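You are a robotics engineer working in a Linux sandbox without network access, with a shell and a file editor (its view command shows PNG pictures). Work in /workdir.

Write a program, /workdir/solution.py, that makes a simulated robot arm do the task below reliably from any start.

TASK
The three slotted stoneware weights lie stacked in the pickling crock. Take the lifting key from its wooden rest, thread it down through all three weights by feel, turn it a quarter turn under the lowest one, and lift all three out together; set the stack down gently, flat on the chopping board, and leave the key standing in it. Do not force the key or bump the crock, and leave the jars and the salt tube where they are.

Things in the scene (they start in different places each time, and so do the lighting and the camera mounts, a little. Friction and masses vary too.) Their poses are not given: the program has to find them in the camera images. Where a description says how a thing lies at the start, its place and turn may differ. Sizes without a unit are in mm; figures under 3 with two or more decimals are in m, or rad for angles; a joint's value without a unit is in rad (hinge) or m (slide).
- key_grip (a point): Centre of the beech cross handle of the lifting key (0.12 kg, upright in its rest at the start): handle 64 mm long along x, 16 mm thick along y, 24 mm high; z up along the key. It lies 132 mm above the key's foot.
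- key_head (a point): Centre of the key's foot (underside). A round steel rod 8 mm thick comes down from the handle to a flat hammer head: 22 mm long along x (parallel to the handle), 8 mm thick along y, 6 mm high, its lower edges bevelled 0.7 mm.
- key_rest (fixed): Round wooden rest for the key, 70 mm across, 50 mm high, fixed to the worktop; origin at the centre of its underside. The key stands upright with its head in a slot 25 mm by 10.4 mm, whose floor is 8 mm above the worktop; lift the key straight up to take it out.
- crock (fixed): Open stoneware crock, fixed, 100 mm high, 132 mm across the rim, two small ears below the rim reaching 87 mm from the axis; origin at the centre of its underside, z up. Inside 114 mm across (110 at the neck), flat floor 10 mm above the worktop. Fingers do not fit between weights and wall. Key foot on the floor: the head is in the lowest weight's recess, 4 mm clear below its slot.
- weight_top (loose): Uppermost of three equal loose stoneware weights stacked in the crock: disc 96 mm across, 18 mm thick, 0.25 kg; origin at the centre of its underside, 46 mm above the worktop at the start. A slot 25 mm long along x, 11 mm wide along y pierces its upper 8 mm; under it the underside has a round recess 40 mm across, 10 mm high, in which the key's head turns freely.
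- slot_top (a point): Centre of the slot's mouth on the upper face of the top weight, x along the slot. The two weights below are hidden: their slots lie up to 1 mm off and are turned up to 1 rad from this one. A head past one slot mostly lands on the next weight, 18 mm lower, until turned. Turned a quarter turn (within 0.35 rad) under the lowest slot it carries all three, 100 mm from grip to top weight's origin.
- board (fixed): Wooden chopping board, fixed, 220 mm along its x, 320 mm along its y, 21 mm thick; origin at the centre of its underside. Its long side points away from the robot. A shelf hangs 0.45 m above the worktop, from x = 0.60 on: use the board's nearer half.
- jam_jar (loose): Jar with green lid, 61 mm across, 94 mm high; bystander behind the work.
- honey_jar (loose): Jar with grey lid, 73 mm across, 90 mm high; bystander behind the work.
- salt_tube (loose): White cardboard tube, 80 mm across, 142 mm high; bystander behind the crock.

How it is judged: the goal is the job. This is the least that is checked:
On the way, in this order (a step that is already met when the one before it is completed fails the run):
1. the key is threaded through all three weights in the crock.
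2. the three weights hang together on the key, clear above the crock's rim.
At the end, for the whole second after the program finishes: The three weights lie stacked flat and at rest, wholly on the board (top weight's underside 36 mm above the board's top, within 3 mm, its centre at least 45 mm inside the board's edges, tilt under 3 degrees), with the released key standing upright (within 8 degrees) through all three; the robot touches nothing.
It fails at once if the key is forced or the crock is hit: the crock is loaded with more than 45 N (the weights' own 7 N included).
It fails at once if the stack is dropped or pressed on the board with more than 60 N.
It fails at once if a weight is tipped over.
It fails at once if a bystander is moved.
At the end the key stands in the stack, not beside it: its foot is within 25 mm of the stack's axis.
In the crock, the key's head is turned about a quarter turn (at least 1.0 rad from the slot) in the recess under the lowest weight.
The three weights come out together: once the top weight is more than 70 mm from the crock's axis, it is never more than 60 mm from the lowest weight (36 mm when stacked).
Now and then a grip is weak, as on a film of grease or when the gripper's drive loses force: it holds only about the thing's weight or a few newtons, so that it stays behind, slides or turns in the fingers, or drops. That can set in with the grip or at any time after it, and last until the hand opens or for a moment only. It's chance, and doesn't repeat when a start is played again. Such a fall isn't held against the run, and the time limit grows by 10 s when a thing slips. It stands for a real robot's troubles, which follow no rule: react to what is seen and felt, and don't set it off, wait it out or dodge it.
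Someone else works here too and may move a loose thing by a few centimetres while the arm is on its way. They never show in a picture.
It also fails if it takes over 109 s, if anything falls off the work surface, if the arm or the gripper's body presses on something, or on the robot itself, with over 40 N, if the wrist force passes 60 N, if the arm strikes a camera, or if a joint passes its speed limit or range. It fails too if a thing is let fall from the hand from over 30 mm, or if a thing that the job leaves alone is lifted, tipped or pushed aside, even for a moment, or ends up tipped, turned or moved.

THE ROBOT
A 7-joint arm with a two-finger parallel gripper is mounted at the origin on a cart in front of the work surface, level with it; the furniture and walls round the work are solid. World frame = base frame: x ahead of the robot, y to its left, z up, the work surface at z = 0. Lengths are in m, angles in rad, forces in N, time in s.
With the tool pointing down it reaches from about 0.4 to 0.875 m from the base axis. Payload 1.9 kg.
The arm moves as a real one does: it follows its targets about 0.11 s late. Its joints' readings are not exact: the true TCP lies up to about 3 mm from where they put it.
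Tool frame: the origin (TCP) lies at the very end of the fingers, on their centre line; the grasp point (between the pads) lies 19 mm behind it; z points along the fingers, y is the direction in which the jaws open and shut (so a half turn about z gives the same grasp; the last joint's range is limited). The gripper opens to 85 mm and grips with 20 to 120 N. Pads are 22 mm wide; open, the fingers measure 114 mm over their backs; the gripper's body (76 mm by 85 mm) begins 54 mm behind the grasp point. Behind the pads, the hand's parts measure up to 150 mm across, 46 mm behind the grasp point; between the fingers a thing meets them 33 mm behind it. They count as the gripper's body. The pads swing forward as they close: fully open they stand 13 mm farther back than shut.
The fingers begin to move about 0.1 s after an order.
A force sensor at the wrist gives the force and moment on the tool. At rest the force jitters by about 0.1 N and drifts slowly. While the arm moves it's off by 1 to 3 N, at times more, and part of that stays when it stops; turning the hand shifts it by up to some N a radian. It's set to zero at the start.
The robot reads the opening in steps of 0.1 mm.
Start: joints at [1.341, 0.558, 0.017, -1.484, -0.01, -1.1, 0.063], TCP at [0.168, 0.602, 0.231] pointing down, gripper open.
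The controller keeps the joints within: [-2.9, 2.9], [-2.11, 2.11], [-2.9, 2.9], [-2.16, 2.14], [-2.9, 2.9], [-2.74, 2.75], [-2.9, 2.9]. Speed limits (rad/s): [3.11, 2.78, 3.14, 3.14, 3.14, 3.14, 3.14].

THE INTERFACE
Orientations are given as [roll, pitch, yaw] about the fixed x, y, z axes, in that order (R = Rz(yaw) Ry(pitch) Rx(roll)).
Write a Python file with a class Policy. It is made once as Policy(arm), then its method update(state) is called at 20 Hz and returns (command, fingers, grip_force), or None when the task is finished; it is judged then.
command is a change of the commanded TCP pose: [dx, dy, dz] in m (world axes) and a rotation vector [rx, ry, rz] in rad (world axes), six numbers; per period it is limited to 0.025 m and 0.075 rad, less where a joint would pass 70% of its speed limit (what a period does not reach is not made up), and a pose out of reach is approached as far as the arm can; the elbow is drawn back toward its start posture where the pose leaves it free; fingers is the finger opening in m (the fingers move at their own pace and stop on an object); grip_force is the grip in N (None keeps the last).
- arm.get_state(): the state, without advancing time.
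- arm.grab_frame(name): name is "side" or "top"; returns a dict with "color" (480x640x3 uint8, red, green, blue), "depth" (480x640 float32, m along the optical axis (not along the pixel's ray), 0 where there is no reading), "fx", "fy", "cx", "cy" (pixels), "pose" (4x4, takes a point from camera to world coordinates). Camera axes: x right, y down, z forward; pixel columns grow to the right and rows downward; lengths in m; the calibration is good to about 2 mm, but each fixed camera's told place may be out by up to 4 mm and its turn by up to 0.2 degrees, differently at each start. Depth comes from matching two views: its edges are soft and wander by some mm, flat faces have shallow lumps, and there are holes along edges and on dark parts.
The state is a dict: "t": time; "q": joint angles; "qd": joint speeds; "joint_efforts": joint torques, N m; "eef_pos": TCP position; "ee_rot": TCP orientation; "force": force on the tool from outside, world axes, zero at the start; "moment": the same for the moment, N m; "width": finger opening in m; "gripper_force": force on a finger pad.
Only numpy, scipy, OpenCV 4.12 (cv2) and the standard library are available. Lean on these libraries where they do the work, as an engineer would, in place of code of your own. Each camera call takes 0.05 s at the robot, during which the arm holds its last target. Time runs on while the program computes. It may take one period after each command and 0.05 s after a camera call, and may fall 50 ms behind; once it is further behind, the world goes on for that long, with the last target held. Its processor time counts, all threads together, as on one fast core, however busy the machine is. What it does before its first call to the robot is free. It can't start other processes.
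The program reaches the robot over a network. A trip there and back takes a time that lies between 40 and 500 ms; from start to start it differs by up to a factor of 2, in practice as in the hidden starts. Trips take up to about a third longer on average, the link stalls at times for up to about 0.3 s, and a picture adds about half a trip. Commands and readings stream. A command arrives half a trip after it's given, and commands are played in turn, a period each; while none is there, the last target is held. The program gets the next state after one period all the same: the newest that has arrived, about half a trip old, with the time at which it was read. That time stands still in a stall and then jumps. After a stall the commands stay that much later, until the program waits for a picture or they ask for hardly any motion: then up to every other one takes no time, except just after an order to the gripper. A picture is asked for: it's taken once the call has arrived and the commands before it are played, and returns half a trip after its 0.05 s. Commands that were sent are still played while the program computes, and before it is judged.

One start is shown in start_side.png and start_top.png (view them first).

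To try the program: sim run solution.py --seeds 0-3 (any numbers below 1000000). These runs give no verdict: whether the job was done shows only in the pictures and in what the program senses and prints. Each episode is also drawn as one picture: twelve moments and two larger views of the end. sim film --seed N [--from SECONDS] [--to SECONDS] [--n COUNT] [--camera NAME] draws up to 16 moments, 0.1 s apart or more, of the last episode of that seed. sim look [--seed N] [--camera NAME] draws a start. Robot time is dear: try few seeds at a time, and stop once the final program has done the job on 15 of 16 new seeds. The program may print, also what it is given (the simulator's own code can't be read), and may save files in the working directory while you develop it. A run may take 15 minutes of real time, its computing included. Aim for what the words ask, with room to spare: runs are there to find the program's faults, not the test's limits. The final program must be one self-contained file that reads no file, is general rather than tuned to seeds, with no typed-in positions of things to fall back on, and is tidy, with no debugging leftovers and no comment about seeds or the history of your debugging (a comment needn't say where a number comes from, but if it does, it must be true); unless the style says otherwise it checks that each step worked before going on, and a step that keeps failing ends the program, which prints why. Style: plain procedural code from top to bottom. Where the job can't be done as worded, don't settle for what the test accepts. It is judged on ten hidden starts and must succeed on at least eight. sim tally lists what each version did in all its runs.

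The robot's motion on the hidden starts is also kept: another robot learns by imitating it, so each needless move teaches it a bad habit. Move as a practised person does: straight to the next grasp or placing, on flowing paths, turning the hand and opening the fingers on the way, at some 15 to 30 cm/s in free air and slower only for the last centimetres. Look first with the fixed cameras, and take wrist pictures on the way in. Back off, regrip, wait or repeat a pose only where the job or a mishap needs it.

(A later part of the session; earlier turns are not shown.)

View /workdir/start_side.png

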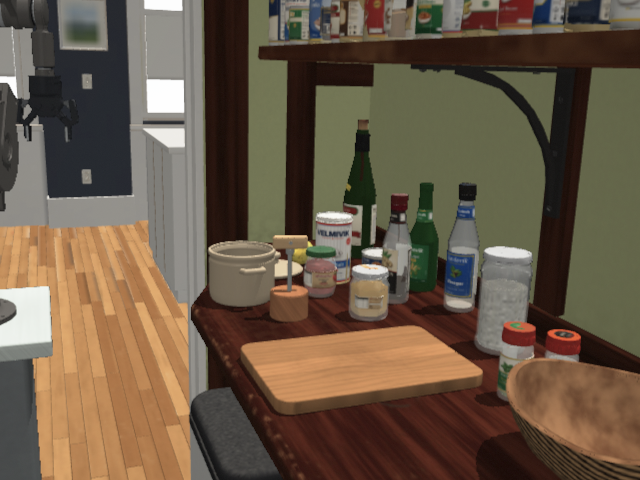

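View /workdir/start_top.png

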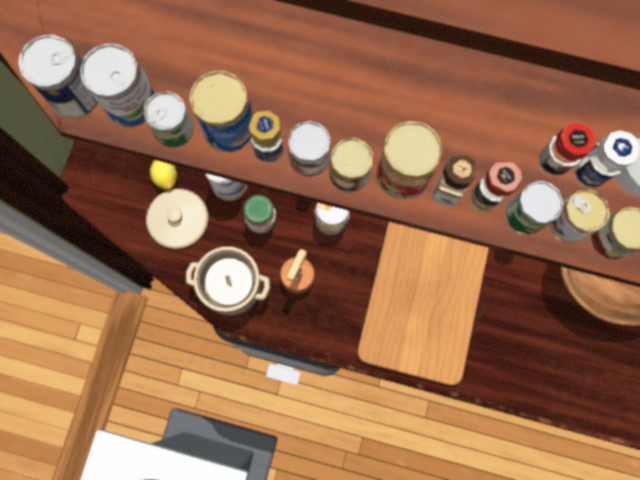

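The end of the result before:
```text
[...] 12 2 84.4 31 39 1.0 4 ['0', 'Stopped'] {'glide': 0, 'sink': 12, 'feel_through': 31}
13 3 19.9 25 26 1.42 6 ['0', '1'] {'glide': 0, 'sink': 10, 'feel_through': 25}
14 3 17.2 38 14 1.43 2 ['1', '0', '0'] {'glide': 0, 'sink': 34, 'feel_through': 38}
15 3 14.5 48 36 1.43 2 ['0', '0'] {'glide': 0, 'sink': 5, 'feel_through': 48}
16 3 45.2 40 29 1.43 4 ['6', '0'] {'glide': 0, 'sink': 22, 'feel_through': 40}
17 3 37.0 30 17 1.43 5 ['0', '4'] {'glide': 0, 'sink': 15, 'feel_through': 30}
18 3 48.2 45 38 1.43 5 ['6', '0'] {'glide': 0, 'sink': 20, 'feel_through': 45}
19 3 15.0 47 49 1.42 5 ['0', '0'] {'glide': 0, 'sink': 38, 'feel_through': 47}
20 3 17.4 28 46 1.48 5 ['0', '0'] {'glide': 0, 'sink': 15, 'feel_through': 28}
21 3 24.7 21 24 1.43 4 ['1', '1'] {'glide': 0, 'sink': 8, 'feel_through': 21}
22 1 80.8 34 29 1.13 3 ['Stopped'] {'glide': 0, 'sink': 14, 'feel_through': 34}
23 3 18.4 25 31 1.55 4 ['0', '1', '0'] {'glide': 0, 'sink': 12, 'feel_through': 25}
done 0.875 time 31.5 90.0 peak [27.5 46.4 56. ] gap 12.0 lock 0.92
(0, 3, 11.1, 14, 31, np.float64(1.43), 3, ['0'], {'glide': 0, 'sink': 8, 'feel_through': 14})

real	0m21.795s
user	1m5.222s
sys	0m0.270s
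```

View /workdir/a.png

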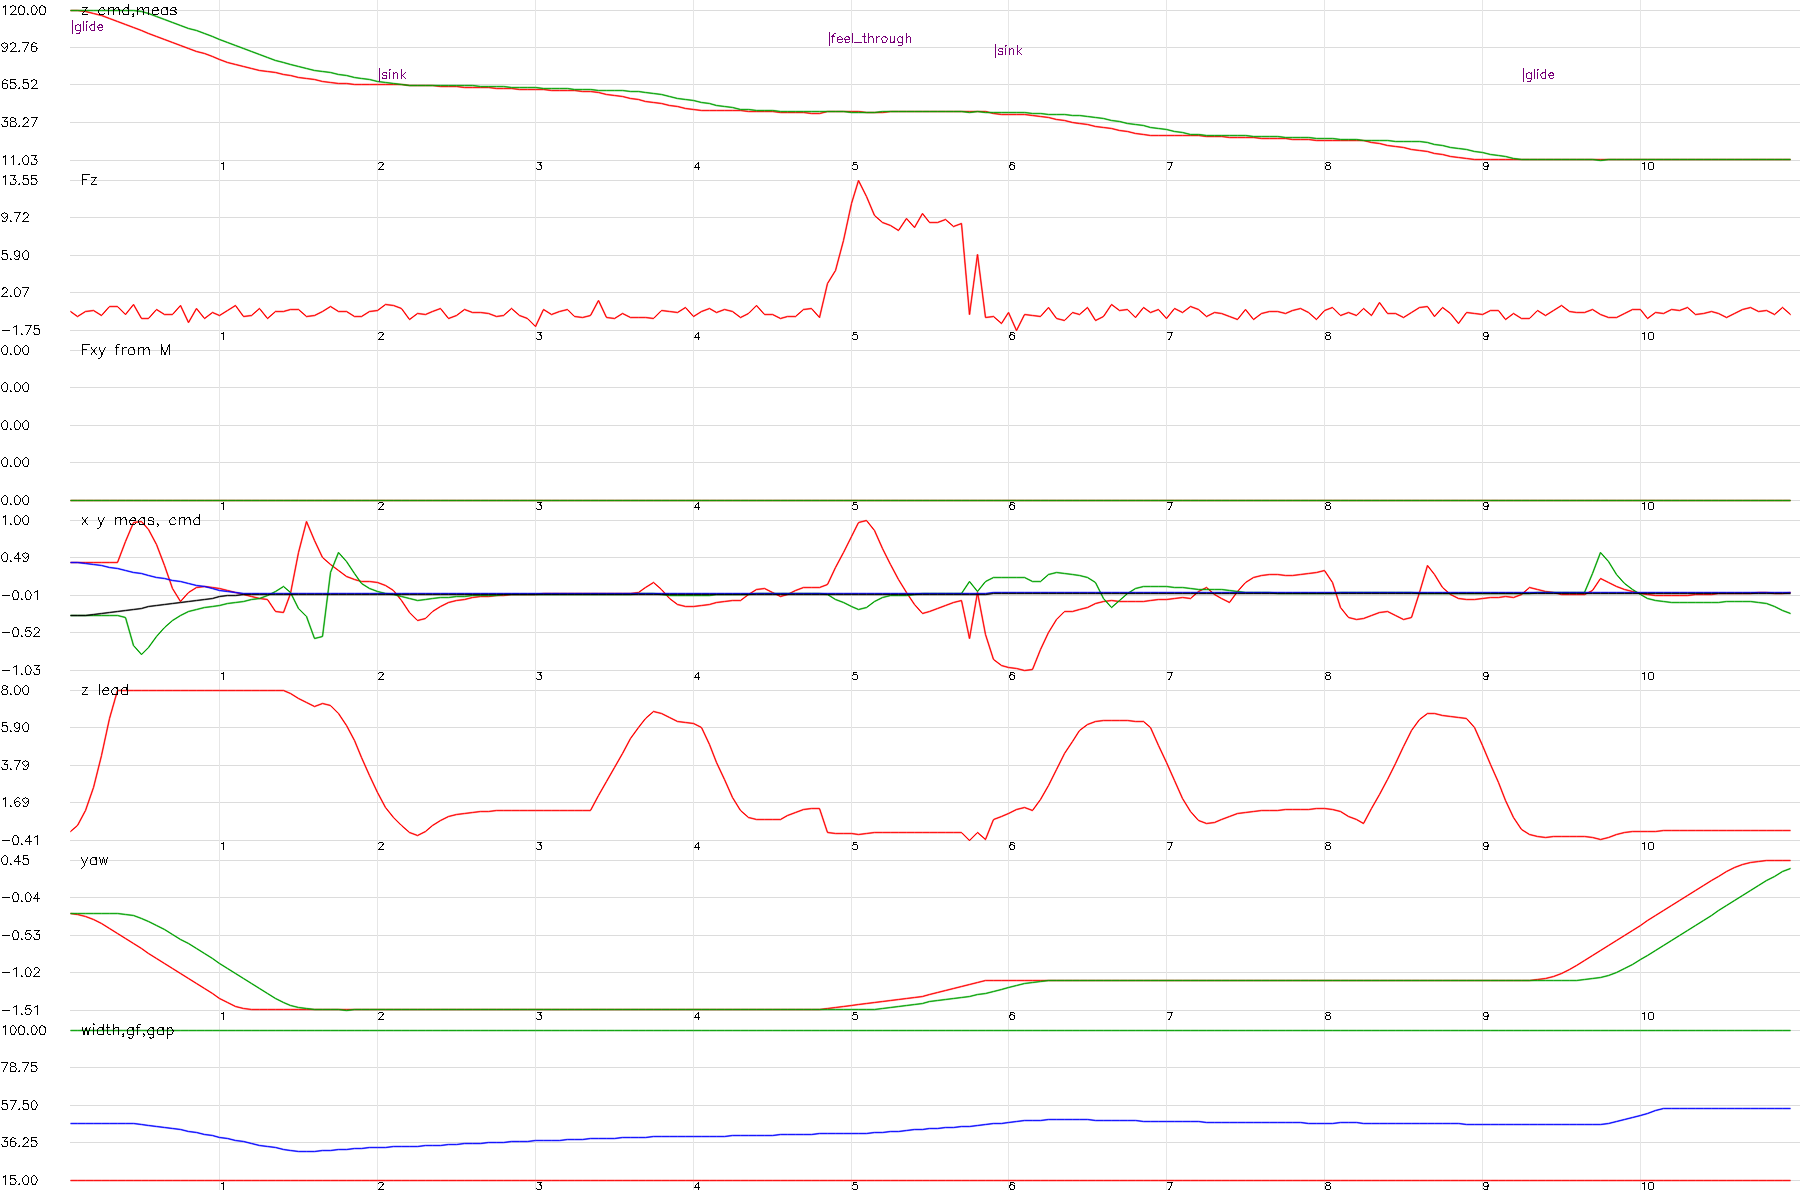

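```bash
cd /workdir; python3 - <<'E'
s=open('msim.py').read()
s=s.replace("if over<.5 or foot[2]<face-.0007:","s.inn=L if (s.inn==L or over<.55) and foot[2]<face-.0003 and s.F<1 or s.inn==L and foot[2]<face-.0002 else -1\n            if over<.55 or s.inn==L:").replace("s.stall=0;","s.stall=0; s.inn=-1;")
open('msim.py','w').write(s)
E
python3 mt.py 24; python3 mt.py s12; python3 show.py model 0 40;  python3 mt.py s19; python3 show.py model 0 40 b.png
```

View /workdir/a.png

```text
0 3 11.1 14 31 1.43 3 ['0'] {'glide': 0, 'sink': 8, 'feel_through': 14}
1 3 21.6 24 42 1.43 6 ['1', '0'] {'glide': 0, 'sink': 12, 'feel_through': 24}
2 3 51.3 23 36 1.43 5 ['6', '2'] {'glide': 0, 'sink': 11, 'feel_through': 23}
3 3 19.1 25 44 1.43 4 ['1'] {'glide': 0, 'sink': 6, 'feel_through': 25}
4 3 19.9 20 20 1.43 6 ['1', '0'] {'glide': 0, 'sink': 10, 'feel_through': 20}
5 3 22.1 20 26 1.48 3 ['1', '1'] {'glide': 0, 'sink': 11, 'feel_through': 20}
6 3 16.1 22 29 1.43 4 ['0', '1'] {'glide': 0, 'sink': 8, 'feel_through': 22}
7 3 22.8 18 34 1.43 5 ['2', '0'] {'glide': 0, 'sink': 9, 'feel_through': 18}
8 3 14.9 13 55 1.53 2 ['1'] {'glide': 0, 'sink': 4, 'feel_through': 13}
9 3 12.7 27 14 1.56 5 ['0'] {'glide': 0, 'sink': 14, 'feel_through': 27}
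10 3 14.6 22 12 1.42 5 ['0'] {'glide': 0, 'sink': 5, 'feel_through': 22}
11 3 17.8 26 47 1.54 4 ['1', '0'] {'glide': 0, 'sink': 12, 'feel_through': 26}
12 3 18.6 31 45 1.43 4 ['0', '1'] {'glide': 0, 'sink': 12, 'feel_through': 31}
13 3 19.1 25 26 1.53 6 ['0', '1'] {'glide': 0, 'sink': 10, 'feel_through': 25}
14 3 15.2 19 13 1.49 2 ['1'] {'glide': 0, 'sink': 6, 'feel_through': 19}
15 3 13.9 17 36 1.43 2 ['0', '0'] {'glide': 0, 'sink': 5, 'feel_through': 17}
16 3 42.6 22 29 1.46 4 ['5', '1'] {'glide': 0, 'sink': 10, 'feel_through': 22}
17 3 17.0 64 13 1.49 5 ['1', '0'] {'glide': 0, 'sink': 60, 'feel_through': 64}
18 3 24.0 28 35 1.43 5 ['0', '1'] {'glide': 0, 'sink': 8, 'feel_through': 28}
19 3 14.7 24 49 1.43 5 ['0', '0'] {'glide': 0, 'sink': 10, 'feel_through': 24}
20 3 17.4 28 46 1.48 5 ['0', '0'] {'glide': 0, 'sink': 15, 'feel_through': 28}
21 3 24.7 21 24 1.43 4 ['1', '1'] {'glide': 0, 'sink': 8, 'feel_through': 21}
22 3 43.2 30 33 1.43 3 ['5', '1'] {'glide': 0, 'sink': 11, 'feel_through': 30}
23 3 17.5 25 32 1.55 4 ['1', '0'] {'glide': 0, 'sink': 10, 'feel_through': 25}
done 1.0 time 21.3 51.3 peak [23.5 29.4 64. ] gap 12.0 lock 1.42
(12, 3, 18.6, 31, 45, np.float64(1.43), 4, ['0', '1'], {'glide': 0, 'sink': 12, 'feel_through': 31})
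(19, 3, 14.7, 24, 49, np.float64(1.43), 5, ['0', '0'], {'glide': 0, 'sink': 10, 'feel_through': 24})
```

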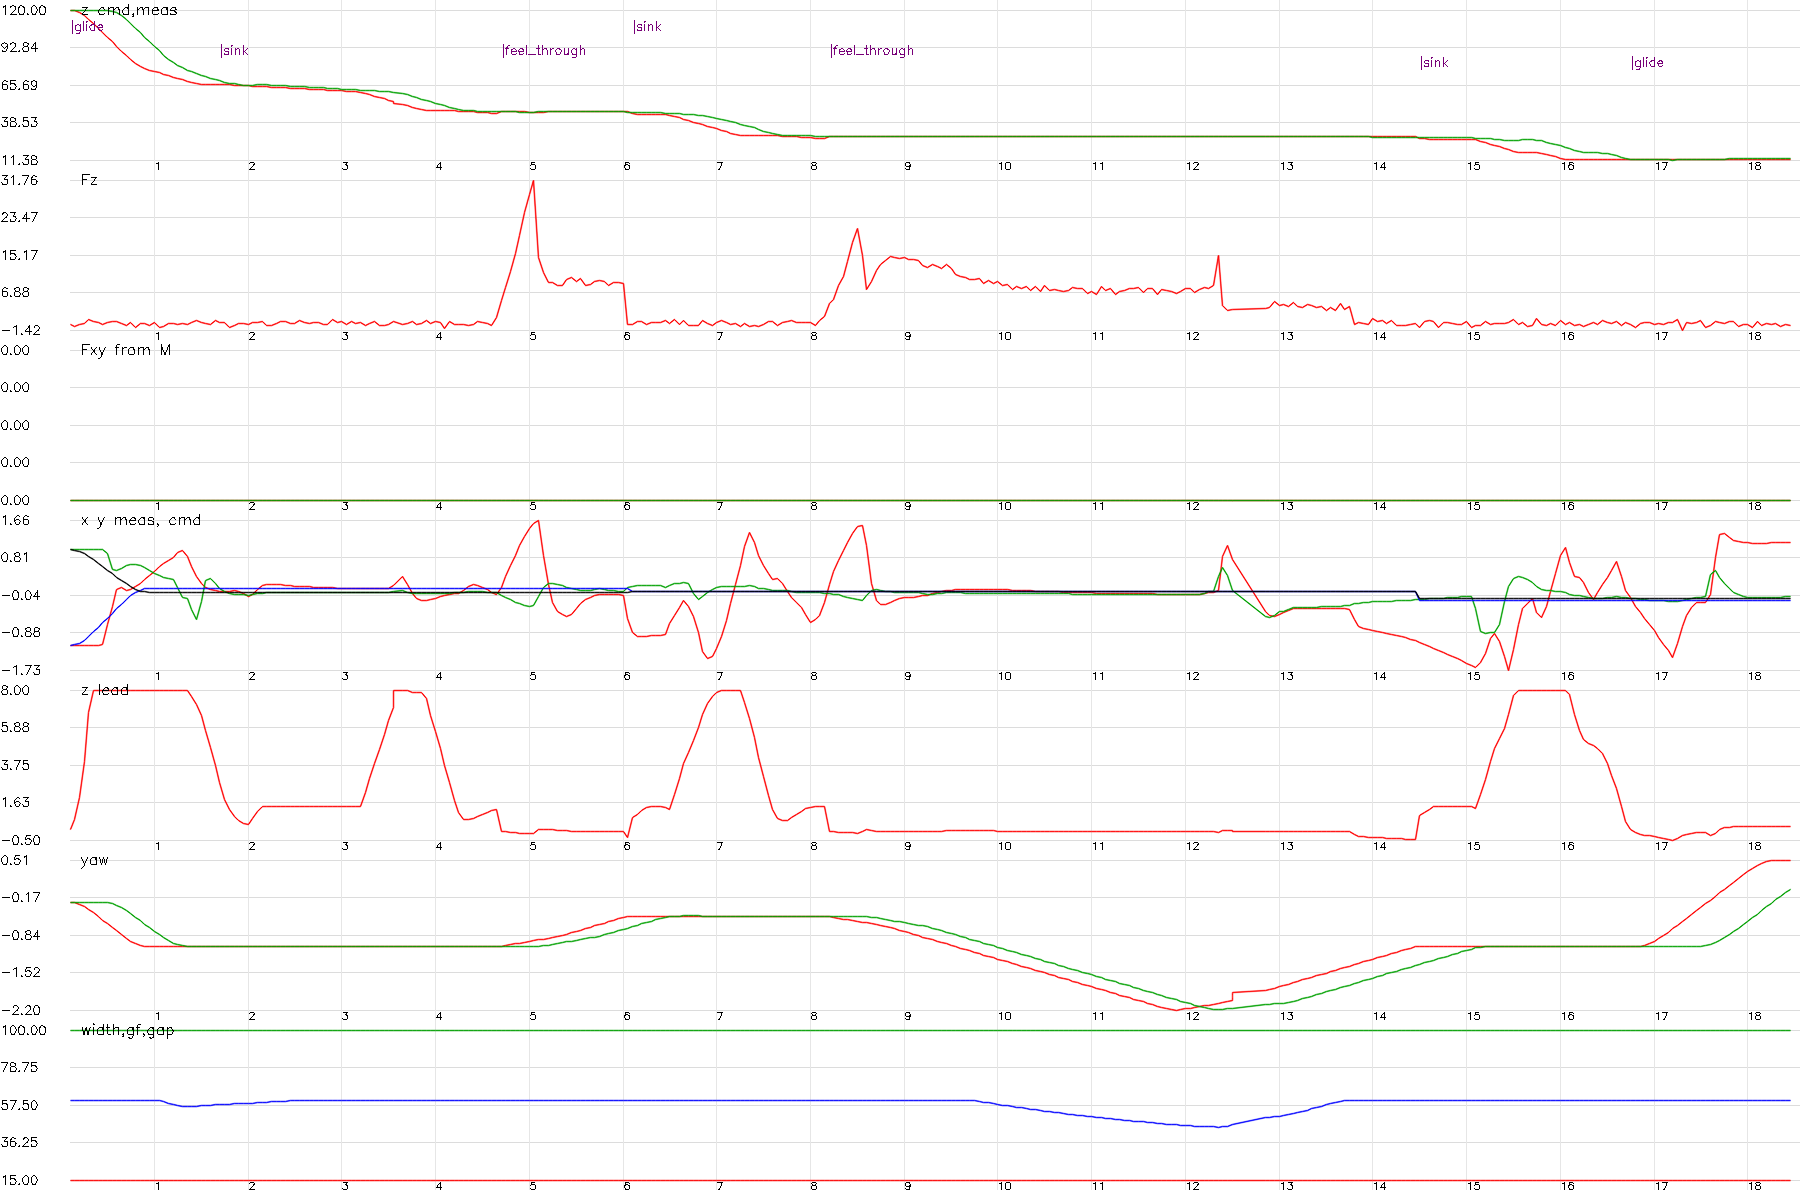

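```bash
cd /workdir; python3 mt.py s17; python3 show.py model 0 40; for a in "AHEAD=.0008 PRESS0=4" "AHEAD=.0008 PRESS0=4 DROP=.0003" ; do echo $a; python3 mt.py 48 $a; done
```

View /workdir/a.png

```text
(17, 3, 17.0, 64, 13, np.float64(1.49), 5, ['1', '0'], {'glide': 0, 'sink': 60, 'feel_through': 64})
AHEAD=.0008 PRESS0=4
16 3 43.7 27 29 1.46 4 ['5', '1'] {'glide': 0, 'sink': 8, 'feel_through': 27}
22 3 44.0 20 33 1.46 3 ['5', '1'] {'glide': 0, 'sink': 9, 'feel_through': 20}
30 3 27.9 35 48 1.43 5 ['4', '1'] {'glide': 0, 'sink': 18, 'feel_through': 35}
47 3 45.3 22 27 1.43 6 ['1', '4'] {'glide': 0, 'sink': 12, 'feel_through': 22}
done 1.0 time 22.9 45.3 peak [17. 22. 35.] gap 12.0 lock 1.42
AHEAD=.0008 PRESS0=4 DROP=.0003
4 3 23.5 30 18 1.43 6 ['1', '1'] {'glide': 0, 'sink': 9, 'feel_through': 30}
22 3 43.5 20 33 1.48 3 ['5', '1'] {'glide': 0, 'sink': 8, 'feel_through': 20}
30 3 22.0 47 51 1.51 5 ['4', '0'] {'glide': 0, 'sink': 43, 'feel_through': 47}
43 2 84.4 30 19 1.21 2 ['0', 'Stopped'] {'glide': 0, 'sink': 11, 'feel_through': 30}
47 3 45.7 25 27 1.43 6 ['1', '4'] {'glide': 0, 'sink': 25, 'feel_through': 24}
done 0.9791666666666666 time 23.7 84.4 peak [18. 26. 47.] gap 12.0 lock 1.21
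```

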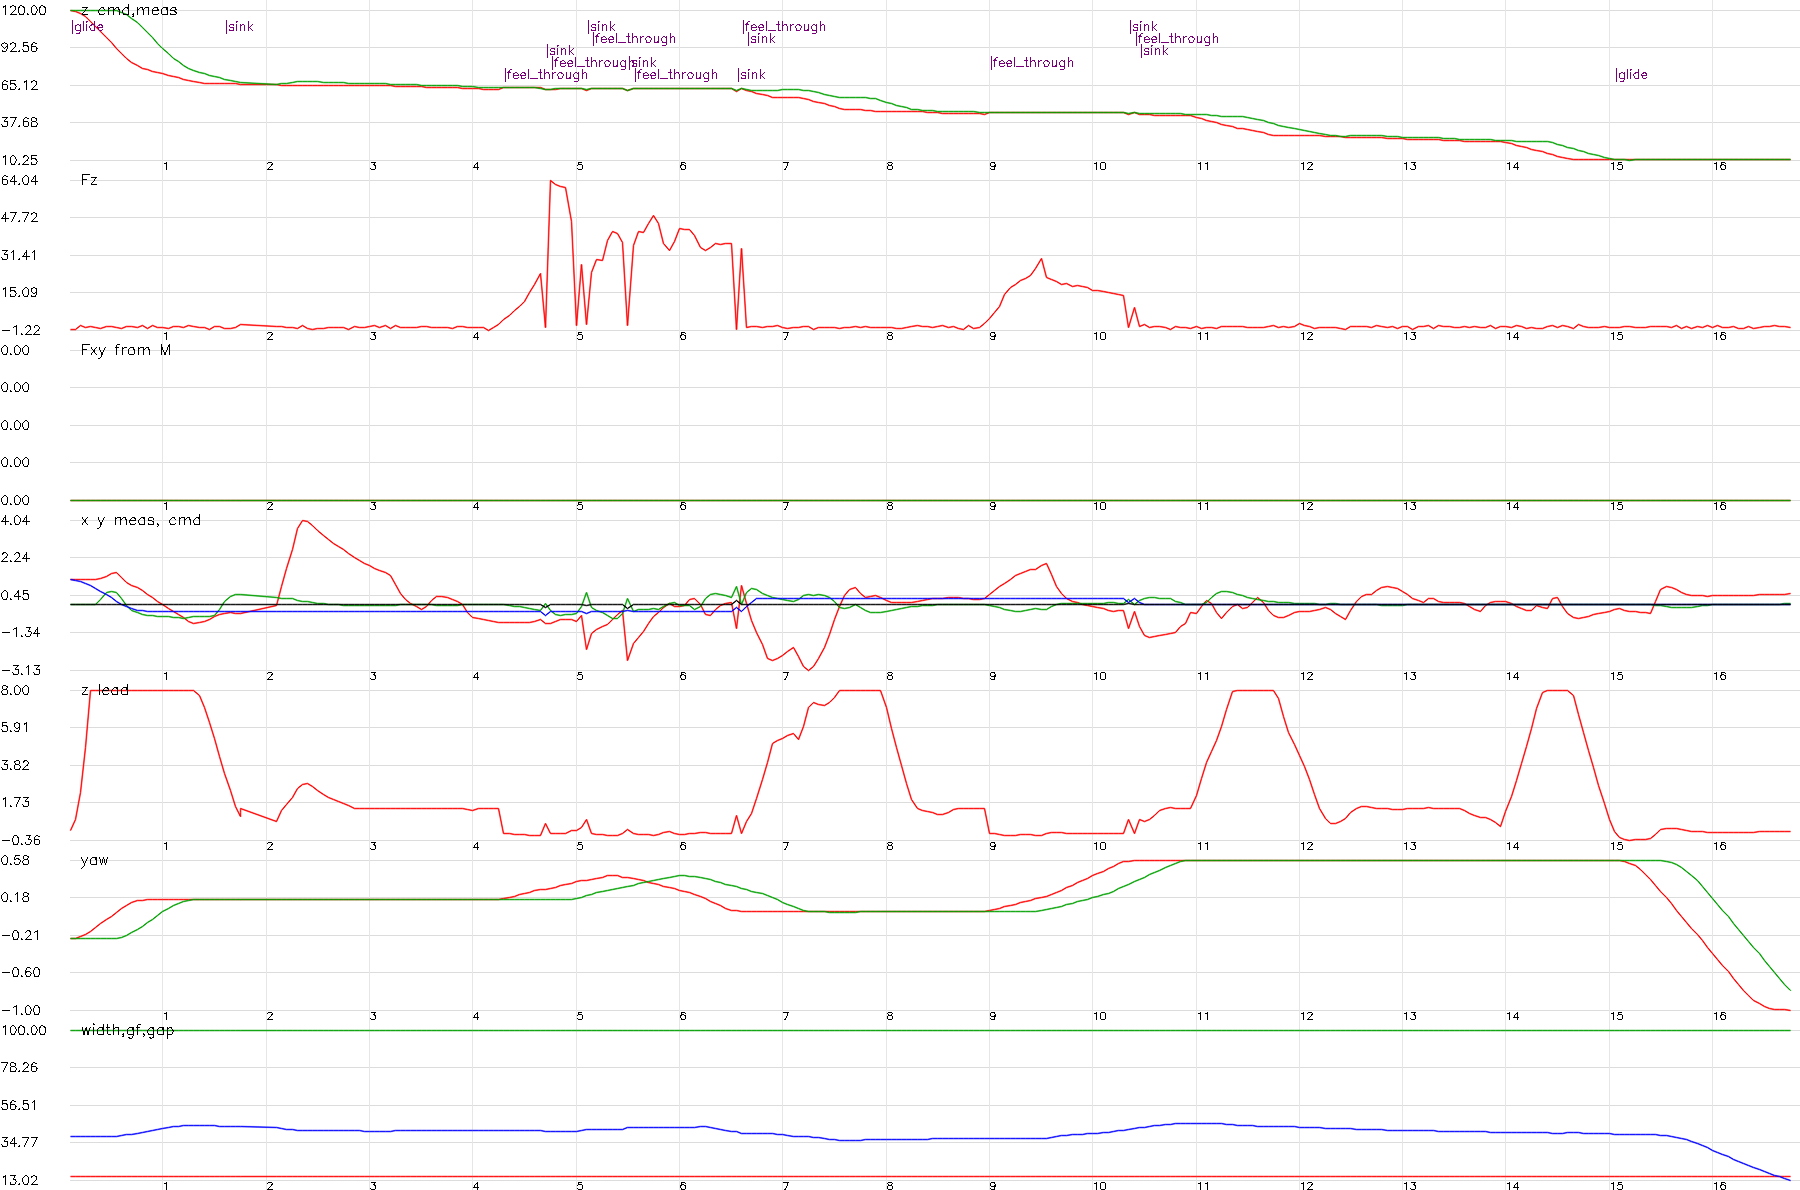

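```bash
cd /workdir; cp solution.py old1.py; python3 - <<'E'
s=open('solution.py').read()
pics=s[s.index("# ---------------------------------------------------------------- pictures"):s.index("# ---------------------------------------------------------------- moving")]
pics=pics.replace('''def find_handle(view, z):
    """Centre and direction of a free-standing handle whose top is at about the height z, or None."""''','''def find_handle(view, z, region=True):
    """Centre and direction of a free-standing handle whose top is at about the height z, or None."""''').replace("    rough = GRID[peak(score)]\n    grey","    score *= region\n    rough = GRID[peak(score)]\n    grey")
pics=pics.replace('''def find_board(view):''','''def find_stack(view, ground, near):
    """Centre of a stack of weights that lies flat at the height `ground`, close to `near`, or None."""
    top = ground + FACES[0] - FACES[3]
    score = ring_share(height_band(view, top, 0.009, 0.009), 0.020, 0.042)
    score *= np.linalg.norm(GRID - near, axis=-1) < 0.035
    return fit_outline(view, top, *circle(WEIGHT_RADIUS), GRID[peak(score)]) if score.max() > 0.55 else None


def find_board(view):''').replace("circle(0.048)","circle(WEIGHT_RADIUS)")
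head='''"""Thread the lifting key through three weights and lift them onto the board.

job(), near the end, gives the order of the work. Every step that moves the arm is
a generator that yields one command per control period; r holds the robot's state.
A pose is [x, y, z, yaw, pitch] of the working point: the grasp point while the
hand is empty, the key's foot while it holds the key.
"""
from types import SimpleNamespace

import cv2
import numpy as np
from scipy import ndimage, optimize
from scipy.spatial.transform import Rotation

DT = 0.05
MM = 0.001

# The things. FACES are the heights on which the key's foot can stand in the crock.
KEY_LENGTH = 0.132
HANDLE_HALF = (0.032, 0.008)
HANDLE_TOP = 0.012
REST_FLOOR, REST_TOP, REST_PLAY = 0.008, 0.050, 0.0012
WEIGHT_RADIUS = 0.048
FACES = np.array([0.064, 0.046, 0.028, 0.010])
RIM = 0.100
BOARD_TOP, BOARD_SIZE = 0.021, (0.320, 0.220)
SHELF_X = 0.600

# The arm's geometry. The wrist housing is a cylinder that sticks out to the left of the hand.
LINKS = np.array([(0, 0, 0.3014), (0, 0.09, 0), (0, 0, 0.5098), (0, -0.0698, 0),
                  (0, 0, 0.3957), (0, -0.054, 0), (0, 0, 0.3224)])
JOINT_AXES = np.array([(0, 0, 1), (0, 1, 0), (0, 0, 1), (0, -1, 0), (0, 0, 1), (0, -1, 0), (0, 0, 1)], float)
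GRASP_POINT = np.array([0.0, 0.0, -0.019])
WRIST_ABOVE_GRASP = 0.303
HOUSING_LENGTH, HOUSING_RADIUS = 0.125, 0.038
YAW_LIMIT = 2.7
SENSOR_TO_FOOT = 0.265

# The arm's behaviour, identified from logged motions.
START_SAG = MM * np.array([0.25, 0.3, 1.0])                          # first target minus first reading
ELBOW_PULL = 0.029 * np.array([0, 1, 1, 1, 1, 1, 0])                 # return to the start posture per period
SERVO_STIFFNESS = np.array([4600, 5600, 4800, 2200, 750, 730, 400])  # N m/rad
STICTION = 0.001 * np.array([2.8, 3.5, 2.2, 5.8, 5.2, 2.7, 1.4])     # servo error that just moves a joint
INTEGRATE_BELOW, INTEGRATE_GAIN = 0.32, 0.18                         # rad/s; share of the error per period
SIDE_STIFFNESS, DOWN_STIFFNESS = 3300.0, 5500.0                      # N/m at the key's foot

# The work.
OPENING = 0.045
LIGHT_GRIP, FIRM_GRIP = 35.0, 100.0
CARRY_HEIGHT = 0.122
RUB, TOUCH, PRESS, LOAD = 1.6, 3.0, 8.0, 3.5
CREEP_LEAD, FREE_LEAD = 0.9 * MM, 7 * MM  # how far the target may run ahead of the key on its way down
EASY_TURN, STEADY_TURN = 0.28, 0.5
SEARCH_OFFSETS = MM * np.array([(0, 0), (0, 0), (0, 2.2), (0, -2.2), (2.2, 0), (-2.2, 0), (0, 0), (0, 4.5),
                                (0, -4.5), (3, 2.5), (-3, 2.5), (-3, -2.5), (3, -2.5), (0, 0)])

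# Where the top pictures are searched: the strip of worktop in front of the robot.
CELL = 0.002
GRID = np.stack(np.meshgrid(np.arange(0.36, 0.72, CELL), np.arange(-0.66, 0.30, CELL), indexing="ij"), -1)


class GiveUp(Exception):
    """The job cannot go on; the message says why."""


class KeyLost(Exception):
    """The key is not in the hand, or not where it should be; it has to be looked for."""


# ---------------------------------------------------------------- geometry

def unit(angle):
    return np.array([np.cos(angle), np.sin(angle)])


def turn(angle):
    return np.array([unit(angle), unit(angle + np.pi / 2)]).T


def fold(angle, about=0.0):
    """The direction of a line, given within a quarter turn of `about`."""
    return about + (angle - about + np.pi / 2) % np.pi - np.pi / 2


def hand_rotation(yaw, pitch):
    """Hand pointing down; a positive pitch leans the wrist back along the handle."""
    return Rotation.from_euler("xyz", [np.pi, -pitch, yaw])


def twist(tcp, rotation, from_tcp, from_rotation):
    return np.r_[tcp - from_tcp, (rotation * from_rotation.inv()).as_rotvec()]


def kinematics(q):
    """TCP position, TCP rotation and Jacobian at the joint angles q."""
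    frame, origin, axes, origins = np.eye(3), np.zeros(3), [], []
    for link, axis, angle in zip(LINKS, JOINT_AXES, q):
        origin = origin + frame @ link
        frame = frame @ cv2.Rodrigues(axis * angle)[0]
        axes.append(frame @ axis)
        origins.append(origin)
    jacobian = np.hstack([np.cross(axes, origin - np.array(origins)), axes]).T
    return origin, Rotation.from_matrix(frame * [-1, -1, 1]), jacobian


def clears_shelf(wrist_xy, swivel):
    """Whether the wrist housing stays 10 mm off the shelf when the elbow has swung it by `swivel`."""
    angle = swivel - np.arctan2(wrist_xy[1], wrist_xy[0])
    return wrist_xy[0] + HOUSING_LENGTH * max(np.sin(angle), 0) + HOUSING_RADIUS * np.cos(angle) < SHELF_X - 0.010


def pitch_to_clear_shelf(xy, yaw, swivel):
    for pitch in sorted(np.linspace(-0.4, 0.4, 81), key=abs):
        if clears_shelf(xy - WRIST_ABOVE_GRASP * np.sin(pitch) * unit(yaw), swivel):
            return pitch
    raise GiveUp("the key cannot be reached without touching the shelf")


'''
tail='''# ---------------------------------------------------------------- moving and feeling

def where(r):
    """Measured position of the working point."""
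    return r.state["eef_pos"] + Rotation.from_euler("xyz", r.state["ee_rot"]).apply(r.point)


def push(r):
    """Upward force on the key since the last tare."""
    return r.state["force"][2] - r.tare


def set_point(r, point, lean=0.0):
    """From now on steer this point of the tool frame, of a key that leans by `lean` in the hand."""
    r.pose[:3] += r.wanted[1].apply(point - r.point)
    r.pose[4] += lean - r.lean
    r.point, r.lean = point, lean


def step(r, pose):
    """Command one period's motion to `pose`, pressing down with r.press.

    A joint that reverses sticks for several millimetres of tool travel, more than a slot's clearance.
    So the joints' targets, their friction and the servos' integrators are modelled here, and each
    joint is led by as much as holds it back.
    """
    if r.holding and r.state["width"] < 0.011:
        raise KeyLost("it slid out of the fingers")
    r.pose = np.array(pose, float)
    rotation = hand_rotation(r.pose[3], r.pose[4] - r.lean)
    tcp = r.pose[:3] - rotation.apply(r.point)
    model_tcp, model_rotation, jacobian = kinematics(r.targets)
    inverse, elbow = np.linalg.pinv(jacobian), np.linalg.svd(jacobian)[2][-1]
    drift = elbow @ (ELBOW_PULL * (r.home - r.targets))
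    move = inverse @ twist(tcp, rotation, *r.wanted)

    def friction(swivel):
        return np.clip(r.friction + 20 * (move + swivel * elbow), -STICTION, STICTION)

    def lead(swivel):
        return friction(swivel) - r.press * jacobian[2] / SERVO_STIFFNESS - r.integral

    swivel = optimize.brentq(lambda s: s + elbow @ (lead(s) - r.lead) - drift, -0.3, 0.3, xtol=1e-6)
    r.lead, r.friction, r.wanted = lead(swivel), friction(swivel), (tcp, rotation)
    if abs(move + swivel * elbow).max() < INTEGRATE_BELOW * DT:
        r.integral = r.integral + INTEGRATE_GAIN * r.lead

    command = twist(tcp, rotation, *r.sent) + jacobian @ r.lead
    command /= max(1.0, np.linalg.norm(command[:3]) / 0.024, np.linalg.norm(command[3:]) / 0.074)
    r.sent = r.sent[0] + command[:3], Rotation.from_rotvec(command[3:]) * r.sent[1]
    r.targets = r.targets + inverse @ twist(*r.sent, model_tcp, model_rotation) + drift * elbow
    yield command, r.fingers, r.grip


def hold(r, seconds):
    for _ in range(round(seconds / DT)):
        yield from step(r, r.pose)


def glide(r, *legs, blend=0.5, stop=None):
    """Pass through (pose, speed) legs with rounded corners; break off and return False if stop() is true."""
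    poses, times = [r.pose], [0.0]
    for pose, speed in legs:
        change = np.array(pose) - poses[-1]
        poses.append(np.array(pose, float))
        times.append(times[-1] + max(np.linalg.norm(change[:3]) / speed, abs(change[3:]).max() / 1.2, DT))
    half = round(blend / DT / 2)
    window = np.hanning(2 * half + 3)[1:-1]
    ticks = np.arange(1 - half, np.ceil(times[-1] / DT) + half + 1) * DT
    path = np.array([np.interp(ticks, times, column) for column in np.transpose(poses)]).T
    for pose in ndimage.convolve1d(path, window / window.sum(), axis=0, mode="nearest"):
        if stop and stop():
            return False
        yield from step(r, pose)
    return True


def step_down(r, lowest, speed, xy):
    """One period's descent, to no lower than `lowest`, edging toward xy."""
    pose = r.pose.copy()
    pose[:2] += np.clip(xy - pose[:2], -0.2 * MM, 0.2 * MM)
    pose[2] -= np.clip(pose[2] - lowest, 0, speed * DT)
    r.press *= 0.8
    yield from step(r, pose)


def picture(r, camera):
    """Take a picture once the arm has caught up with its target."""
    yield from hold(r, 0.15)
    frame = r.arm.grab_frame(camera)
    r.state = r.arm.get_state()
    return frame


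def close_hand(r, foot):
    """Grip the handle of a key whose foot stands at `foot`, and steer that foot from then on."""
    r.fingers = 0.0
    for _ in range(40):
        yield from step(r, r.pose)
        if r.state["width"] < 0.018:
            break
    yield from hold(r, 0.2)
    if not 0.012 < r.state["width"] < 0.020:
        raise KeyLost("the fingers did not close on its handle")
    r.holding = True
    hand = Rotation.from_euler("xyz", r.state["ee_rot"])
    set_point(r, hand.inv().apply(foot - r.state["eef_pos"]) * [1, 0, 1], lean=-r.pose[4])


def open_hand(r, width):
    """Let go, slowly at first, so that the key is left standing."""
    r.holding, r.grip, r.press = False, LIGHT_GRIP, 0.0
    set_point(r, GRASP_POINT)
    yield from hold(r, 0.1)
    for opening in (0.016, 0.017, 0.018, 0.020, 0.023, 0.028, 0.036, width):
        r.fingers = min(opening, width)
        yield from step(r, r.pose)


# ---------------------------------------------------------------- taking the key

def survey(r):
    """Find everything from the start pose. scene.error turns the top camera's positions into the arm's."""
    view = top_view(r.arm.grab_frame("top"))
    scene = SimpleNamespace(side_camera=r.arm.grab_frame("side")["pose"][:2, 3], error=np.zeros(2),
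                            side_rise=0.0, face_error=0.0, face_doubt=2 * MM, lock_yaw=None, searches={})
    scene.crock, scene.weight, scene.slot_yaw = find_crock(view)
    scene.board_corner, scene.board_yaw = find_board(view)
    handle = find_handle(view, REST_FLOOR + KEY_LENGTH + HANDLE_TOP)
    if handle is None:
        raise GiveUp("no key is seen in its rest")
    scene.rest = handle[0]
    return scene, SimpleNamespace(place="rest", handle=handle[0], yaw=handle[1], foot=np.r_[handle[0], REST_FLOOR])


def grip_key(r, key):
    """Come down over the handle and grip it, with the hand pitched back if the shelf demands it."""
    along, across = turn(key.yaw).T @ (key.handle - key.foot[:2])
    xy = key.foot[:2] + along * unit(key.yaw)
    height = key.foot[2] + np.sqrt(KEY_LENGTH ** 2 - along ** 2)
    pitch = pitch_to_clear_shelf(xy, key.yaw, 0.14 if key.place == "rest" else 0.0)
    r.fingers = min(OPENING + 2 * abs(across), 0.085)
    r.grip = LIGHT_GRIP if key.place == "rest" else FIRM_GRIP
    legs = [([*xy, height + 0.075, key.yaw, pitch], 0.28), ([*xy, height + 0.020, key.yaw, pitch], 0.15),
            ([*xy, height, key.yaw, pitch], 0.07)]
    start, end = np.arctan2(r.pose[1], r.pose[0]), np.arctan2(xy[1], xy[0])
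    if start - end > 0.8:
        # Bow the path outward, clear of the arm's inner reach.
        share = 0.6
        via = 0.46 * unit(start + share * (end - start))
        legs.insert(0, ([*via, r.pose[2], r.pose[3] + share * (key.yaw - r.pose[3]), pitch], 0.28))
    yield from glide(r, *legs, blend=0.7)
    r.tare, r.moment_tare = r.state["force"][2], r.state["moment"].copy()
    yield from close_hand(r, key.foot)


def draw_key(r, scene, yaw):
    """Draw the key out of its rest and carry it over the crock; return how far sideways the rest was felt.

    A pitched hand draws back as it rises, so that the key swivels into line with it in the light grip.
    """
    across = unit(yaw + np.pi / 2)
    pitch = r.pose[4] - r.lean
    felt = []

    def side_force():
        mx, my, _ = r.state["moment"] - r.moment_tare
        return np.array([-my, mx]) @ across / SENSOR_TO_FOOT

    def feel():
        if REST_FLOOR + 0.003 < where(r)[2] < REST_TOP - 0.006:
            felt.append(((where(r)[:2] - scene.rest) @ across, side_force()))
        if r.pose[2] > REST_TOP + 0.010:
            r.grip = FIRM_GRIP

    for _ in range(3):
        if abs(side_force()) < 8:
            break
        give = np.clip(side_force() / SIDE_STIFFNESS, -4 * MM, 4 * MM)
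        yield from glide(r, (r.pose + np.r_[give * across, 0, 0, 0], 0.02), blend=0.2)
        yield from hold(r, 0.45)

    # Go on leaning lightly on the slot's wall: that tells where it is.
    give = np.sign(side_force()) * max(abs(side_force()) - 2.5, 0) / SIDE_STIFFNESS
    foot = scene.rest + across * ((r.pose[:2] - scene.rest) @ across + give)
    foot -= unit(yaw) * min(1.5 * MM, abs(pitch) * KEY_LENGTH)
    set_point(r, GRASP_POINT + [0, 0, np.linalg.norm(r.point - GRASP_POINT)])
    facing = across_view(scene.side_camera, scene.weight)
    yield from glide(r, (r.pose + [0, 0, 0.004, 0, 0], 0.03), ([*foot, 0.036, yaw, pitch], 0.05),
                     ([*foot, 0.062, yaw, pitch], 0.08), ([*foot, CARRY_HEIGHT - 0.004, yaw, pitch], 0.15),
                     ([*scene.weight, CARRY_HEIGHT, facing, 0], 0.2), blend=0.4, stop=feel)
    if not felt:
        return 0.0
    position, force = np.transpose(felt)
    centres = np.arange(-0.012, 0.012, MM / 10)
    gap = centres[:, None] - position
    misfit = abs(SIDE_STIFFNESS * (gap - np.clip(gap, -REST_PLAY, REST_PLAY)) - force).mean(1)
    return centres[misfit < misfit.min() + 0.1].mean()


def aim_key(r, scene, rest_yaw, felt):
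    """Measure key, finger and crock in one side picture, and bring the key just over the top slot."""
    frame = yield from picture(r, "side")
    r.tare = r.state["force"][2]
    foot, tcp = where(r), r.state["eef_pos"]
    crock, scene.side_rise = see_crock(frame, scene.crock)
    handle = see_handle_height(frame, foot[:2], foot[2] + KEY_LENGTH)
    rod = see_rod(frame, foot[:2], foot[2] + 0.010, foot[2] + 0.090)
    if handle is None or rod is None:
        raise GiveUp("the key is not seen in the hand")
    finger = see_finger(frame, tcp[:2], tcp[2] + scene.side_rise)
    sunk = foot[2] + KEY_LENGTH - (handle - scene.side_rise)
    print("side", np.round(1000 * np.array([crock, scene.side_rise, sunk, rod[0], finger, felt]), 1), round(rod[1], 3))  # DEV
    set_point(r, r.point + [rod[0] - 0.010 * rod[1] - finger, 0, sunk if abs(sunk) > 3 * MM else 0], lean=-rod[1])

    # The picture gives the error across the line of sight, the rest's wall the error across the handle.
    scene.error = np.linalg.solve([unit(r.pose[3]), unit(rest_yaw + np.pi / 2)], [crock - finger, felt])
    scene.slot = scene.weight + scene.error
    yield from glide(r, ([*scene.slot, FACES[0] + 0.012, scene.slot_yaw, 0], 0.09),
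                     ([*scene.slot, FACES[0] + scene.face_doubt + MM, scene.slot_yaw, 0], 0.025), blend=0.3)


# ---------------------------------------------------------------- threading

def nearest_face(height):
    return abs(FACES - height).argmin()


def sink(r, scene):
    """Lower the key through all slots it fits, creeping at each face, until it is held up or nears the floor."""
    faces = FACES + scene.face_error
    bottom, rubbing = faces[3] + 1.5 * MM, 0.0
    for _ in range(400):
        height = where(r)[2]
        rubbing += 0.3 * (push(r) - rubbing)
        if push(r) > TOUCH or height < bottom + 0.5 * MM or rubbing > RUB and abs(faces - height).min() > 6 * MM:
            return
        face = faces[faces < height + scene.face_doubt + 0.5 * MM].max()
        lowest = np.clip(face + scene.face_doubt, height - FREE_LEAD, height - CREEP_LEAD)
        if rubbing > RUB:
            lowest = height - CREEP_LEAD
        yield from step_down(r, max(lowest, bottom), 0.02, scene.slot)


def feel_for_slot(r, scene, level):
    """Turn the key to and fro on a weight under a light press, until it gives way downward."""
    if level not in scene.searches:
        reach = 1.1 if level else 0.25
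        ends = sorted([scene.slot_yaw + reach, scene.slot_yaw - reach], key=lambda end: -abs(end - r.pose[3]))
        scene.searches[level] = SimpleNamespace(ends=ends, passes=0, centre=scene.slot)
        r.press = PRESS / 2
    search = scene.searches[level]
    axes = turn(across_view(scene.side_camera, scene.weight))
    landing = surface = where(r)[2]
    entry, pressing, turning, rate = where(r)[:2], 0.0, 0.0, 0.0
    while (where(r)[2] > surface - 0.5 * MM or push(r) > TOUCH) and surface > landing - 6 * MM:
        force = push(r)
        if force > TOUCH:
            surface, entry = surface + 0.3 * (where(r)[2] - surface), where(r)[:2]
        else:
            force -= DOWN_STIFFNESS * max(where(r)[2] - surface, 0)
        if r.fresh and (pressing > 0.4 or force > 2.5 * PRESS):
            r.press = min(r.press + 0.06 * (PRESS - force), 3 * PRESS)

        # Each turn starts gently, so that the servos' integrators can settle before they freeze.
        end = np.clip(search.ends[search.passes % 2], -YAW_LIMIT, YAW_LIMIT)
        way = np.sign(end - r.pose[3])
        pressing, turning = pressing + DT, turning + DT
        rate += np.clip(way * (STEADY_TURN if turning > 0.7 else EASY_TURN) - rate, -0.2, 0.2)
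        yaw = r.pose[3] + rate * DT
        if way * (end - yaw) <= 0:
            search.ends[search.passes % 2] += 0.06 * way
            search.passes, turning = search.passes + 1, 0.0
            if search.passes == len(SEARCH_OFFSETS):
                raise GiveUp(f"the key finds no way through weight {level + 1}")
        xy = search.centre + axes @ SEARCH_OFFSETS[search.passes]
        yield from step(r, [*(r.pose[:2] + np.clip(xy - r.pose[:2], -0.3 * MM, 0.3 * MM)), surface, yaw, 0])

    r.pose[2], r.press = surface - 1.2 * MM, r.press - PRESS
    scene.slot = entry if search.passes > 1 else (entry + search.centre) / 2
    if level == 0:
        scene.slot_yaw = r.pose[3]
    print("through", level, round(r.state["t"], 1), "tries", search.passes, np.round((entry - search.centre) * 1000, 1), round(r.pose[3], 2), round(scene.face_error * 1000, 1))  # DEV


def see_foot_height(r, scene, guess):
    """Height of the key's foot, from where a side picture shows its handle."""
    frame = yield from picture(r, "side")
    handle = see_handle_height(frame, where(r)[:2], guess + KEY_LENGTH + scene.side_rise)
    if handle is None:
        raise KeyLost("its handle is not seen at the hand")
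    print("foot seen", round((handle - scene.side_rise - KEY_LENGTH - guess) * 1000, 1), "yaw", round(r.pose[3], 2))  # DEV
    return handle - scene.side_rise - KEY_LENGTH


def regrip_if_slid(r, scene):
    """Check the key's height in the hand; if it has slid, let it stand, take it anew and return True."""
    r.pose[2], r.press = where(r)[2], 0.0
    foot = yield from see_foot_height(r, scene, where(r)[2])
    if abs(foot - where(r)[2]) < 5 * MM:
        return False
    print("The key has slid in the fingers: taking it anew.")
    yield from open_hand(r, 0.026)
    face = FACES[nearest_face((yield from see_foot_height(r, scene, foot)))]
    yield from glide(r, ([*r.pose[:2], face + KEY_LENGTH, r.pose[3], 0], 0.05), blend=0.3)
    r.grip = FIRM_GRIP
    yield from close_hand(r, np.r_[scene.slot, face])
    scene.face_error, scene.face_doubt = 0.0, MM
    return True


def thread_key(r, scene):
    """Work the key down until its head is in the recess under the lowest weight."""
    for _ in range(20):
        yield from sink(r, scene)
        level = nearest_face(where(r)[2])
        off = where(r)[2] - FACES[level]
        on_face = abs(off) < 5 * MM
        if level == 3 or not on_face:
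            if (yield from regrip_if_slid(r, scene)):
                continue
            if level == 3 and off - scene.face_error < 3 * MM:
                return
        if push(r) > TOUCH:
            if on_face:
                scene.face_error, scene.face_doubt = off, 0.7 * MM
            yield from feel_for_slot(r, scene, min(level, 2))
    raise GiveUp("the key does not get down to the crock's floor")


# ---------------------------------------------------------------- lifting and setting down

def lock_key(r, scene):
    """Turn the head a quarter turn under the lowest slot, the way that the last joint has room for."""
    if scene.lock_yaw is None:
        scene.lock_yaw = r.pose[3] + (np.pi / 2 if r.pose[3] < 0.45 else -np.pi / 2)
    height = FACES[3] + scene.face_error + 1.5 * MM
    yield from glide(r, ([*scene.slot, height, scene.lock_yaw, 0], 0.02), blend=0.4)


def board_spot(scene):
    """A place near the board's near left corner, as far in as the shelf allows."""
    for inset in np.linspace(0.076, 0.056, 11):
        spot = scene.board_corner + scene.error + turn(scene.board_yaw) @ [inset, -0.068]
        if clears_shelf(spot, 0.0):
            break
    return spot


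def carry_stack(r, scene, axis):
    """Lift the weights along `axis` and bring them over the board; False if they do not hang on the key."""
    *xy, start, yaw, _ = r.pose
    spot, high = board_spot(scene), CARRY_HEIGHT + 0.008
    loads = []

    def amiss():
        if not start + 0.008 < where(r)[2] < RIM or np.linalg.norm(where(r)[:2] - axis) > 0.02:
            return False
        loads.append(-push(r))
        return len(loads) > 2 and not LOAD < np.median(loads[-3:]) < 25

    return (yield from glide(r, ([*xy, start + 0.008, yaw, 0], 0.02), ([*axis, start + 0.028, yaw, 0], 0.05),
                             ([*axis, high, yaw, 0], 0.11), ([*spot, high - 0.006, yaw, 0], 0.22),
                             ([*spot, BOARD_TOP + 0.036, yaw, 0], 0.15), stop=amiss))


def lift_from_crock(r, scene):
    for _ in range(4):
        yield from thread_key(r, scene)
        yield from lock_key(r, scene)
        if (yield from carry_stack(r, scene, scene.crock + scene.error)):
            return
        print("The weights do not come along.")
        yield from hold(r, 0.5)
        if not (yield from regrip_if_slid(r, scene)):
            scene.lock_yaw = None
    raise GiveUp("the weights cannot be lifted out")


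def set_down(r):
    """Lower the stack until the board carries it and the key's foot has touched down inside it."""
    xy, landed = r.pose[:2], None
    for _ in range(200):
        height = where(r)[2]
        if push(r) < -LOAD:
            landed = None
            lowest = np.clip(BOARD_TOP + 0.005, height - 9 * MM, height - 2.5 * MM)
        else:
            landed = height if landed is None else landed
            lowest = min(landed - 2.5 * MM, height - CREEP_LEAD)
            r.pose[2] = max(r.pose[2], lowest)
            if push(r) > TOUCH or height < min(landed - 0.010, BOARD_TOP - 0.002):
                r.pose[2] = height
                return
        yield from step_down(r, lowest, 0.025, xy)
    raise GiveUp("the stack does not come to rest on the board")


def leave_key(r, scene):
    """Let go, lift the hand clear and check that the key stands upright on the board."""
    foot = r.pose[:2]
    yield from open_hand(r, OPENING)
    yield from glide(r, (r.pose + [0, 0, 0.055, 0, 0], 0.12), blend=0.4)
    frame = yield from picture(r, "side")
    base = BOARD_TOP + scene.side_rise
    rod = see_rod(frame, foot, base + 0.066, base + 0.112)
    print("end", rod, see_handle_height(frame, foot, base + KEY_LENGTH))  # DEV
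    if rod is not None and abs(rod[1]) > 0.12:
        raise KeyLost("it leans in the stack")
    if rod is None and see_handle_height(frame, foot, base + KEY_LENGTH) is None:
        raise KeyLost("it is not seen standing in the stack")


def look_for_key(r, scene):
    """Swing the open hand out of the top camera's way and find where the key stands now."""
    last = r.pose[:2]
    r.holding, r.fingers, r.press = False, OPENING, 0.0
    set_point(r, GRASP_POINT)
    yaw, high = r.pose[3], max(r.pose[2], 0.26)
    aside = 0.47 * unit(max(np.arctan2(last[1], last[0]), np.arctan2(scene.crock[1], scene.crock[0]) - 0.2) + 0.35)
    yield from glide(r, ([*last, high, yaw, r.pose[4]], 0.15), ([*aside, high, yaw, 0], 0.25))
    view = top_view((yield from picture(r, "top")))

    def handle_over(xy, z, reach):
        return find_handle(view, z + KEY_LENGTH + HANDLE_TOP, np.linalg.norm(GRID - xy, axis=-1) < reach)

    def found(place, handle, foot, z):
        return SimpleNamespace(place=place, handle=handle[0] + scene.error, yaw=fold(handle[1], np.clip(yaw, -1, 1)),
                               foot=np.r_[foot, z])

    handle = handle_over(scene.rest, REST_FLOOR, 0.04)
    if handle and scene.lock_yaw is None:
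        scene.error = np.zeros(2)
        return found("rest", handle, scene.rest, REST_FLOOR)
    for face in FACES:
        handle = handle_over(scene.crock, face, 0.04)
        if handle and hasattr(scene, "slot"):
            face = FACES[nearest_face((yield from see_foot_height(r, scene, face, handle[0])))]
            scene.face_error, scene.face_doubt = 0.0, 2 * MM
            return found("crock", handle_over(scene.crock, face, 0.04) or handle, scene.slot, face)
    for ground in (0.0, BOARD_TOP):
        handle = handle_over(last, ground, 0.2)
        stack = handle and find_stack(view, ground, handle[0])
        if stack is not None:
            inside = (stack - scene.board_corner) @ turn(scene.board_yaw) * [1, -1]
            margin = min(*inside, *(BOARD_SIZE - inside))
            done = ground > 0 and margin > WEIGHT_RADIUS + 0.002 and np.linalg.norm(handle[0] - stack) < 0.012
            return found("done" if done else "outside", handle, stack + scene.error, ground)
    raise GiveUp("the key has fallen over and cannot be taken from above")


def job(r):
    scene, key = survey(r)
    for _ in range(4):
        try:
            yield from grip_key(r, key)
            if key.place == "rest":
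                felt = yield from draw_key(r, scene, key.yaw)
                yield from aim_key(r, scene, key.yaw, felt)
            if key.place != "outside":
                yield from lift_from_crock(r, scene)
            elif not (yield from carry_stack(r, scene, r.pose[:2])):
                raise KeyLost("the weights do not come along")
            yield from set_down(r)
            yield from leave_key(r, scene)
            return
        except KeyLost as reason:
            print(f"Looking for the key: {reason}.")
        key = yield from look_for_key(r, scene)
        if key.place == "done":
            return
    raise GiveUp("the key keeps getting lost")


class Policy:
    def __init__(self, arm):
        state = arm.get_state()
        tcp, rotation = np.array(state["eef_pos"]), Rotation.from_euler("xyz", state["ee_rot"])
        self.robot = SimpleNamespace(
            arm=arm, state=state, fresh=True, tare=0.0, moment_tare=np.zeros(3),
            pose=np.r_[tcp + rotation.apply(GRASP_POINT), state["ee_rot"][2], 0.0], point=GRASP_POINT, lean=0.0,
            fingers=OPENING, grip=LIGHT_GRIP, press=0.0, holding=False,
            wanted=(tcp, rotation), sent=(tcp + START_SAG, rotation), home=np.array(state["q"]),
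            targets=np.array(state["q"]), friction=np.zeros(7), integral=np.zeros(7), lead=np.zeros(7))
        self.steps = job(self.robot)

    def update(self, state):
        self.robot.fresh = state["t"] > self.robot.state["t"]
        self.robot.state = state
        try:
            return next(self.steps, None)
        except GiveUp as reason:
            print(f"Stopped: {reason}.")
            return None
'''
tail=tail.replace('def see_foot_height(r, scene, guess):\n    """Height of the key\'s foot, from where a side picture shows its handle."""','def see_foot_height(r, scene, guess, xy):\n    """Height of the key\'s foot, from where a side picture shows its handle near xy."""').replace("see_handle_height(frame, where(r)[:2], guess","see_handle_height(frame, xy, guess").replace("see_foot_height(r, scene, where(r)[2])","see_foot_height(r, scene, where(r)[2], r.pose[:2])").replace("see_foot_height(r, scene, foot)","see_foot_height(r, scene, foot, r.pose[:2])")
tail=tail.replace('hasattr(scene, "slot")','scene.slot is not None').replace("lock_yaw=None, searches","slot=None, lock_yaw=None, searches")
open('solution.py','w').write(head+pics+tail)
gap='''
def shelf_gap(r):
    q=r.state["q"]; axis=(Rotation.from_euler("ZYZ", q[:3]) * Rotation.from_euler("YZ", [-q[3], q[4]])).apply([0, 1, 0])
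    wrist = r.state["eef_pos"] + Rotation.from_euler("xyz", r.state["ee_rot"]).apply([0,0,-.3224])
    return 0.600 - wrist[0] - .125 * max(axis[0], 0) - .038 * np.sqrt(1 - axis[0] ** 2)
'''
open('harness.txt','a').write(gap); open('gap.txt','w').write(gap)
s=open('mt.py').read()
s=s.replace("def one(",'''exec(open('gap.txt').read(),S.__dict__)
def mthread(r,c,y,_):
    sc=S.SimpleNamespace(side_camera=np.array([.16,-1.38]),weight=c,slot=c,slot_yaw=y,face_error=0.,face_doubt=.002,lock_yaw=None,searches={})
    yield from S.glide(r,([*c,.076,y,0],.09),([*c,.067,y,0],.025),blend=.3)
    yield from S.thread_key(r,sc); yield from S.lock_key(r,sc); yield from S.hold(r,.6)
def sfh(r,sc,g,xy):
    yield from S.hold(r,.4)
    return g
S.mthread=mthread; S.see_foot_height=sfh
def one(''')
open('mt.py','w').write(s)
E
python3 mt.py 48
```

```text
4 3 42.1 18 7 1.43 6 ['4', '0'] {'glide': 0, 'step_down': 12, 'feel_for_slot': 18, 'hold': 0}
16 3 44.4 27 29 1.46 4 ['5', '1'] {'glide': 0, 'step_down': 11, 'feel_for_slot': 27, 'hold': 0}
29 3 26.6 30 51 1.43 6 ['1', '0'] {'glide': 0, 'step_down': 14, 'feel_for_slot': 30, 'hold': 0}
30 3 35.1 29 41 1.43 5 ['4', '0', '1', '1'] {'glide': 0, 'step_down': 18, 'feel_for_slot': 29, 'hold': 0}
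39 3 41.8 22 32 1.43 3 ['2', '4'] {'glide': 0, 'step_down': 9, 'feel_for_slot': 22, 'hold': 0}
done 1.0 time 22.8 44.4 peak [20.  24.6 30. ] gap 7.0 lock 1.43
```

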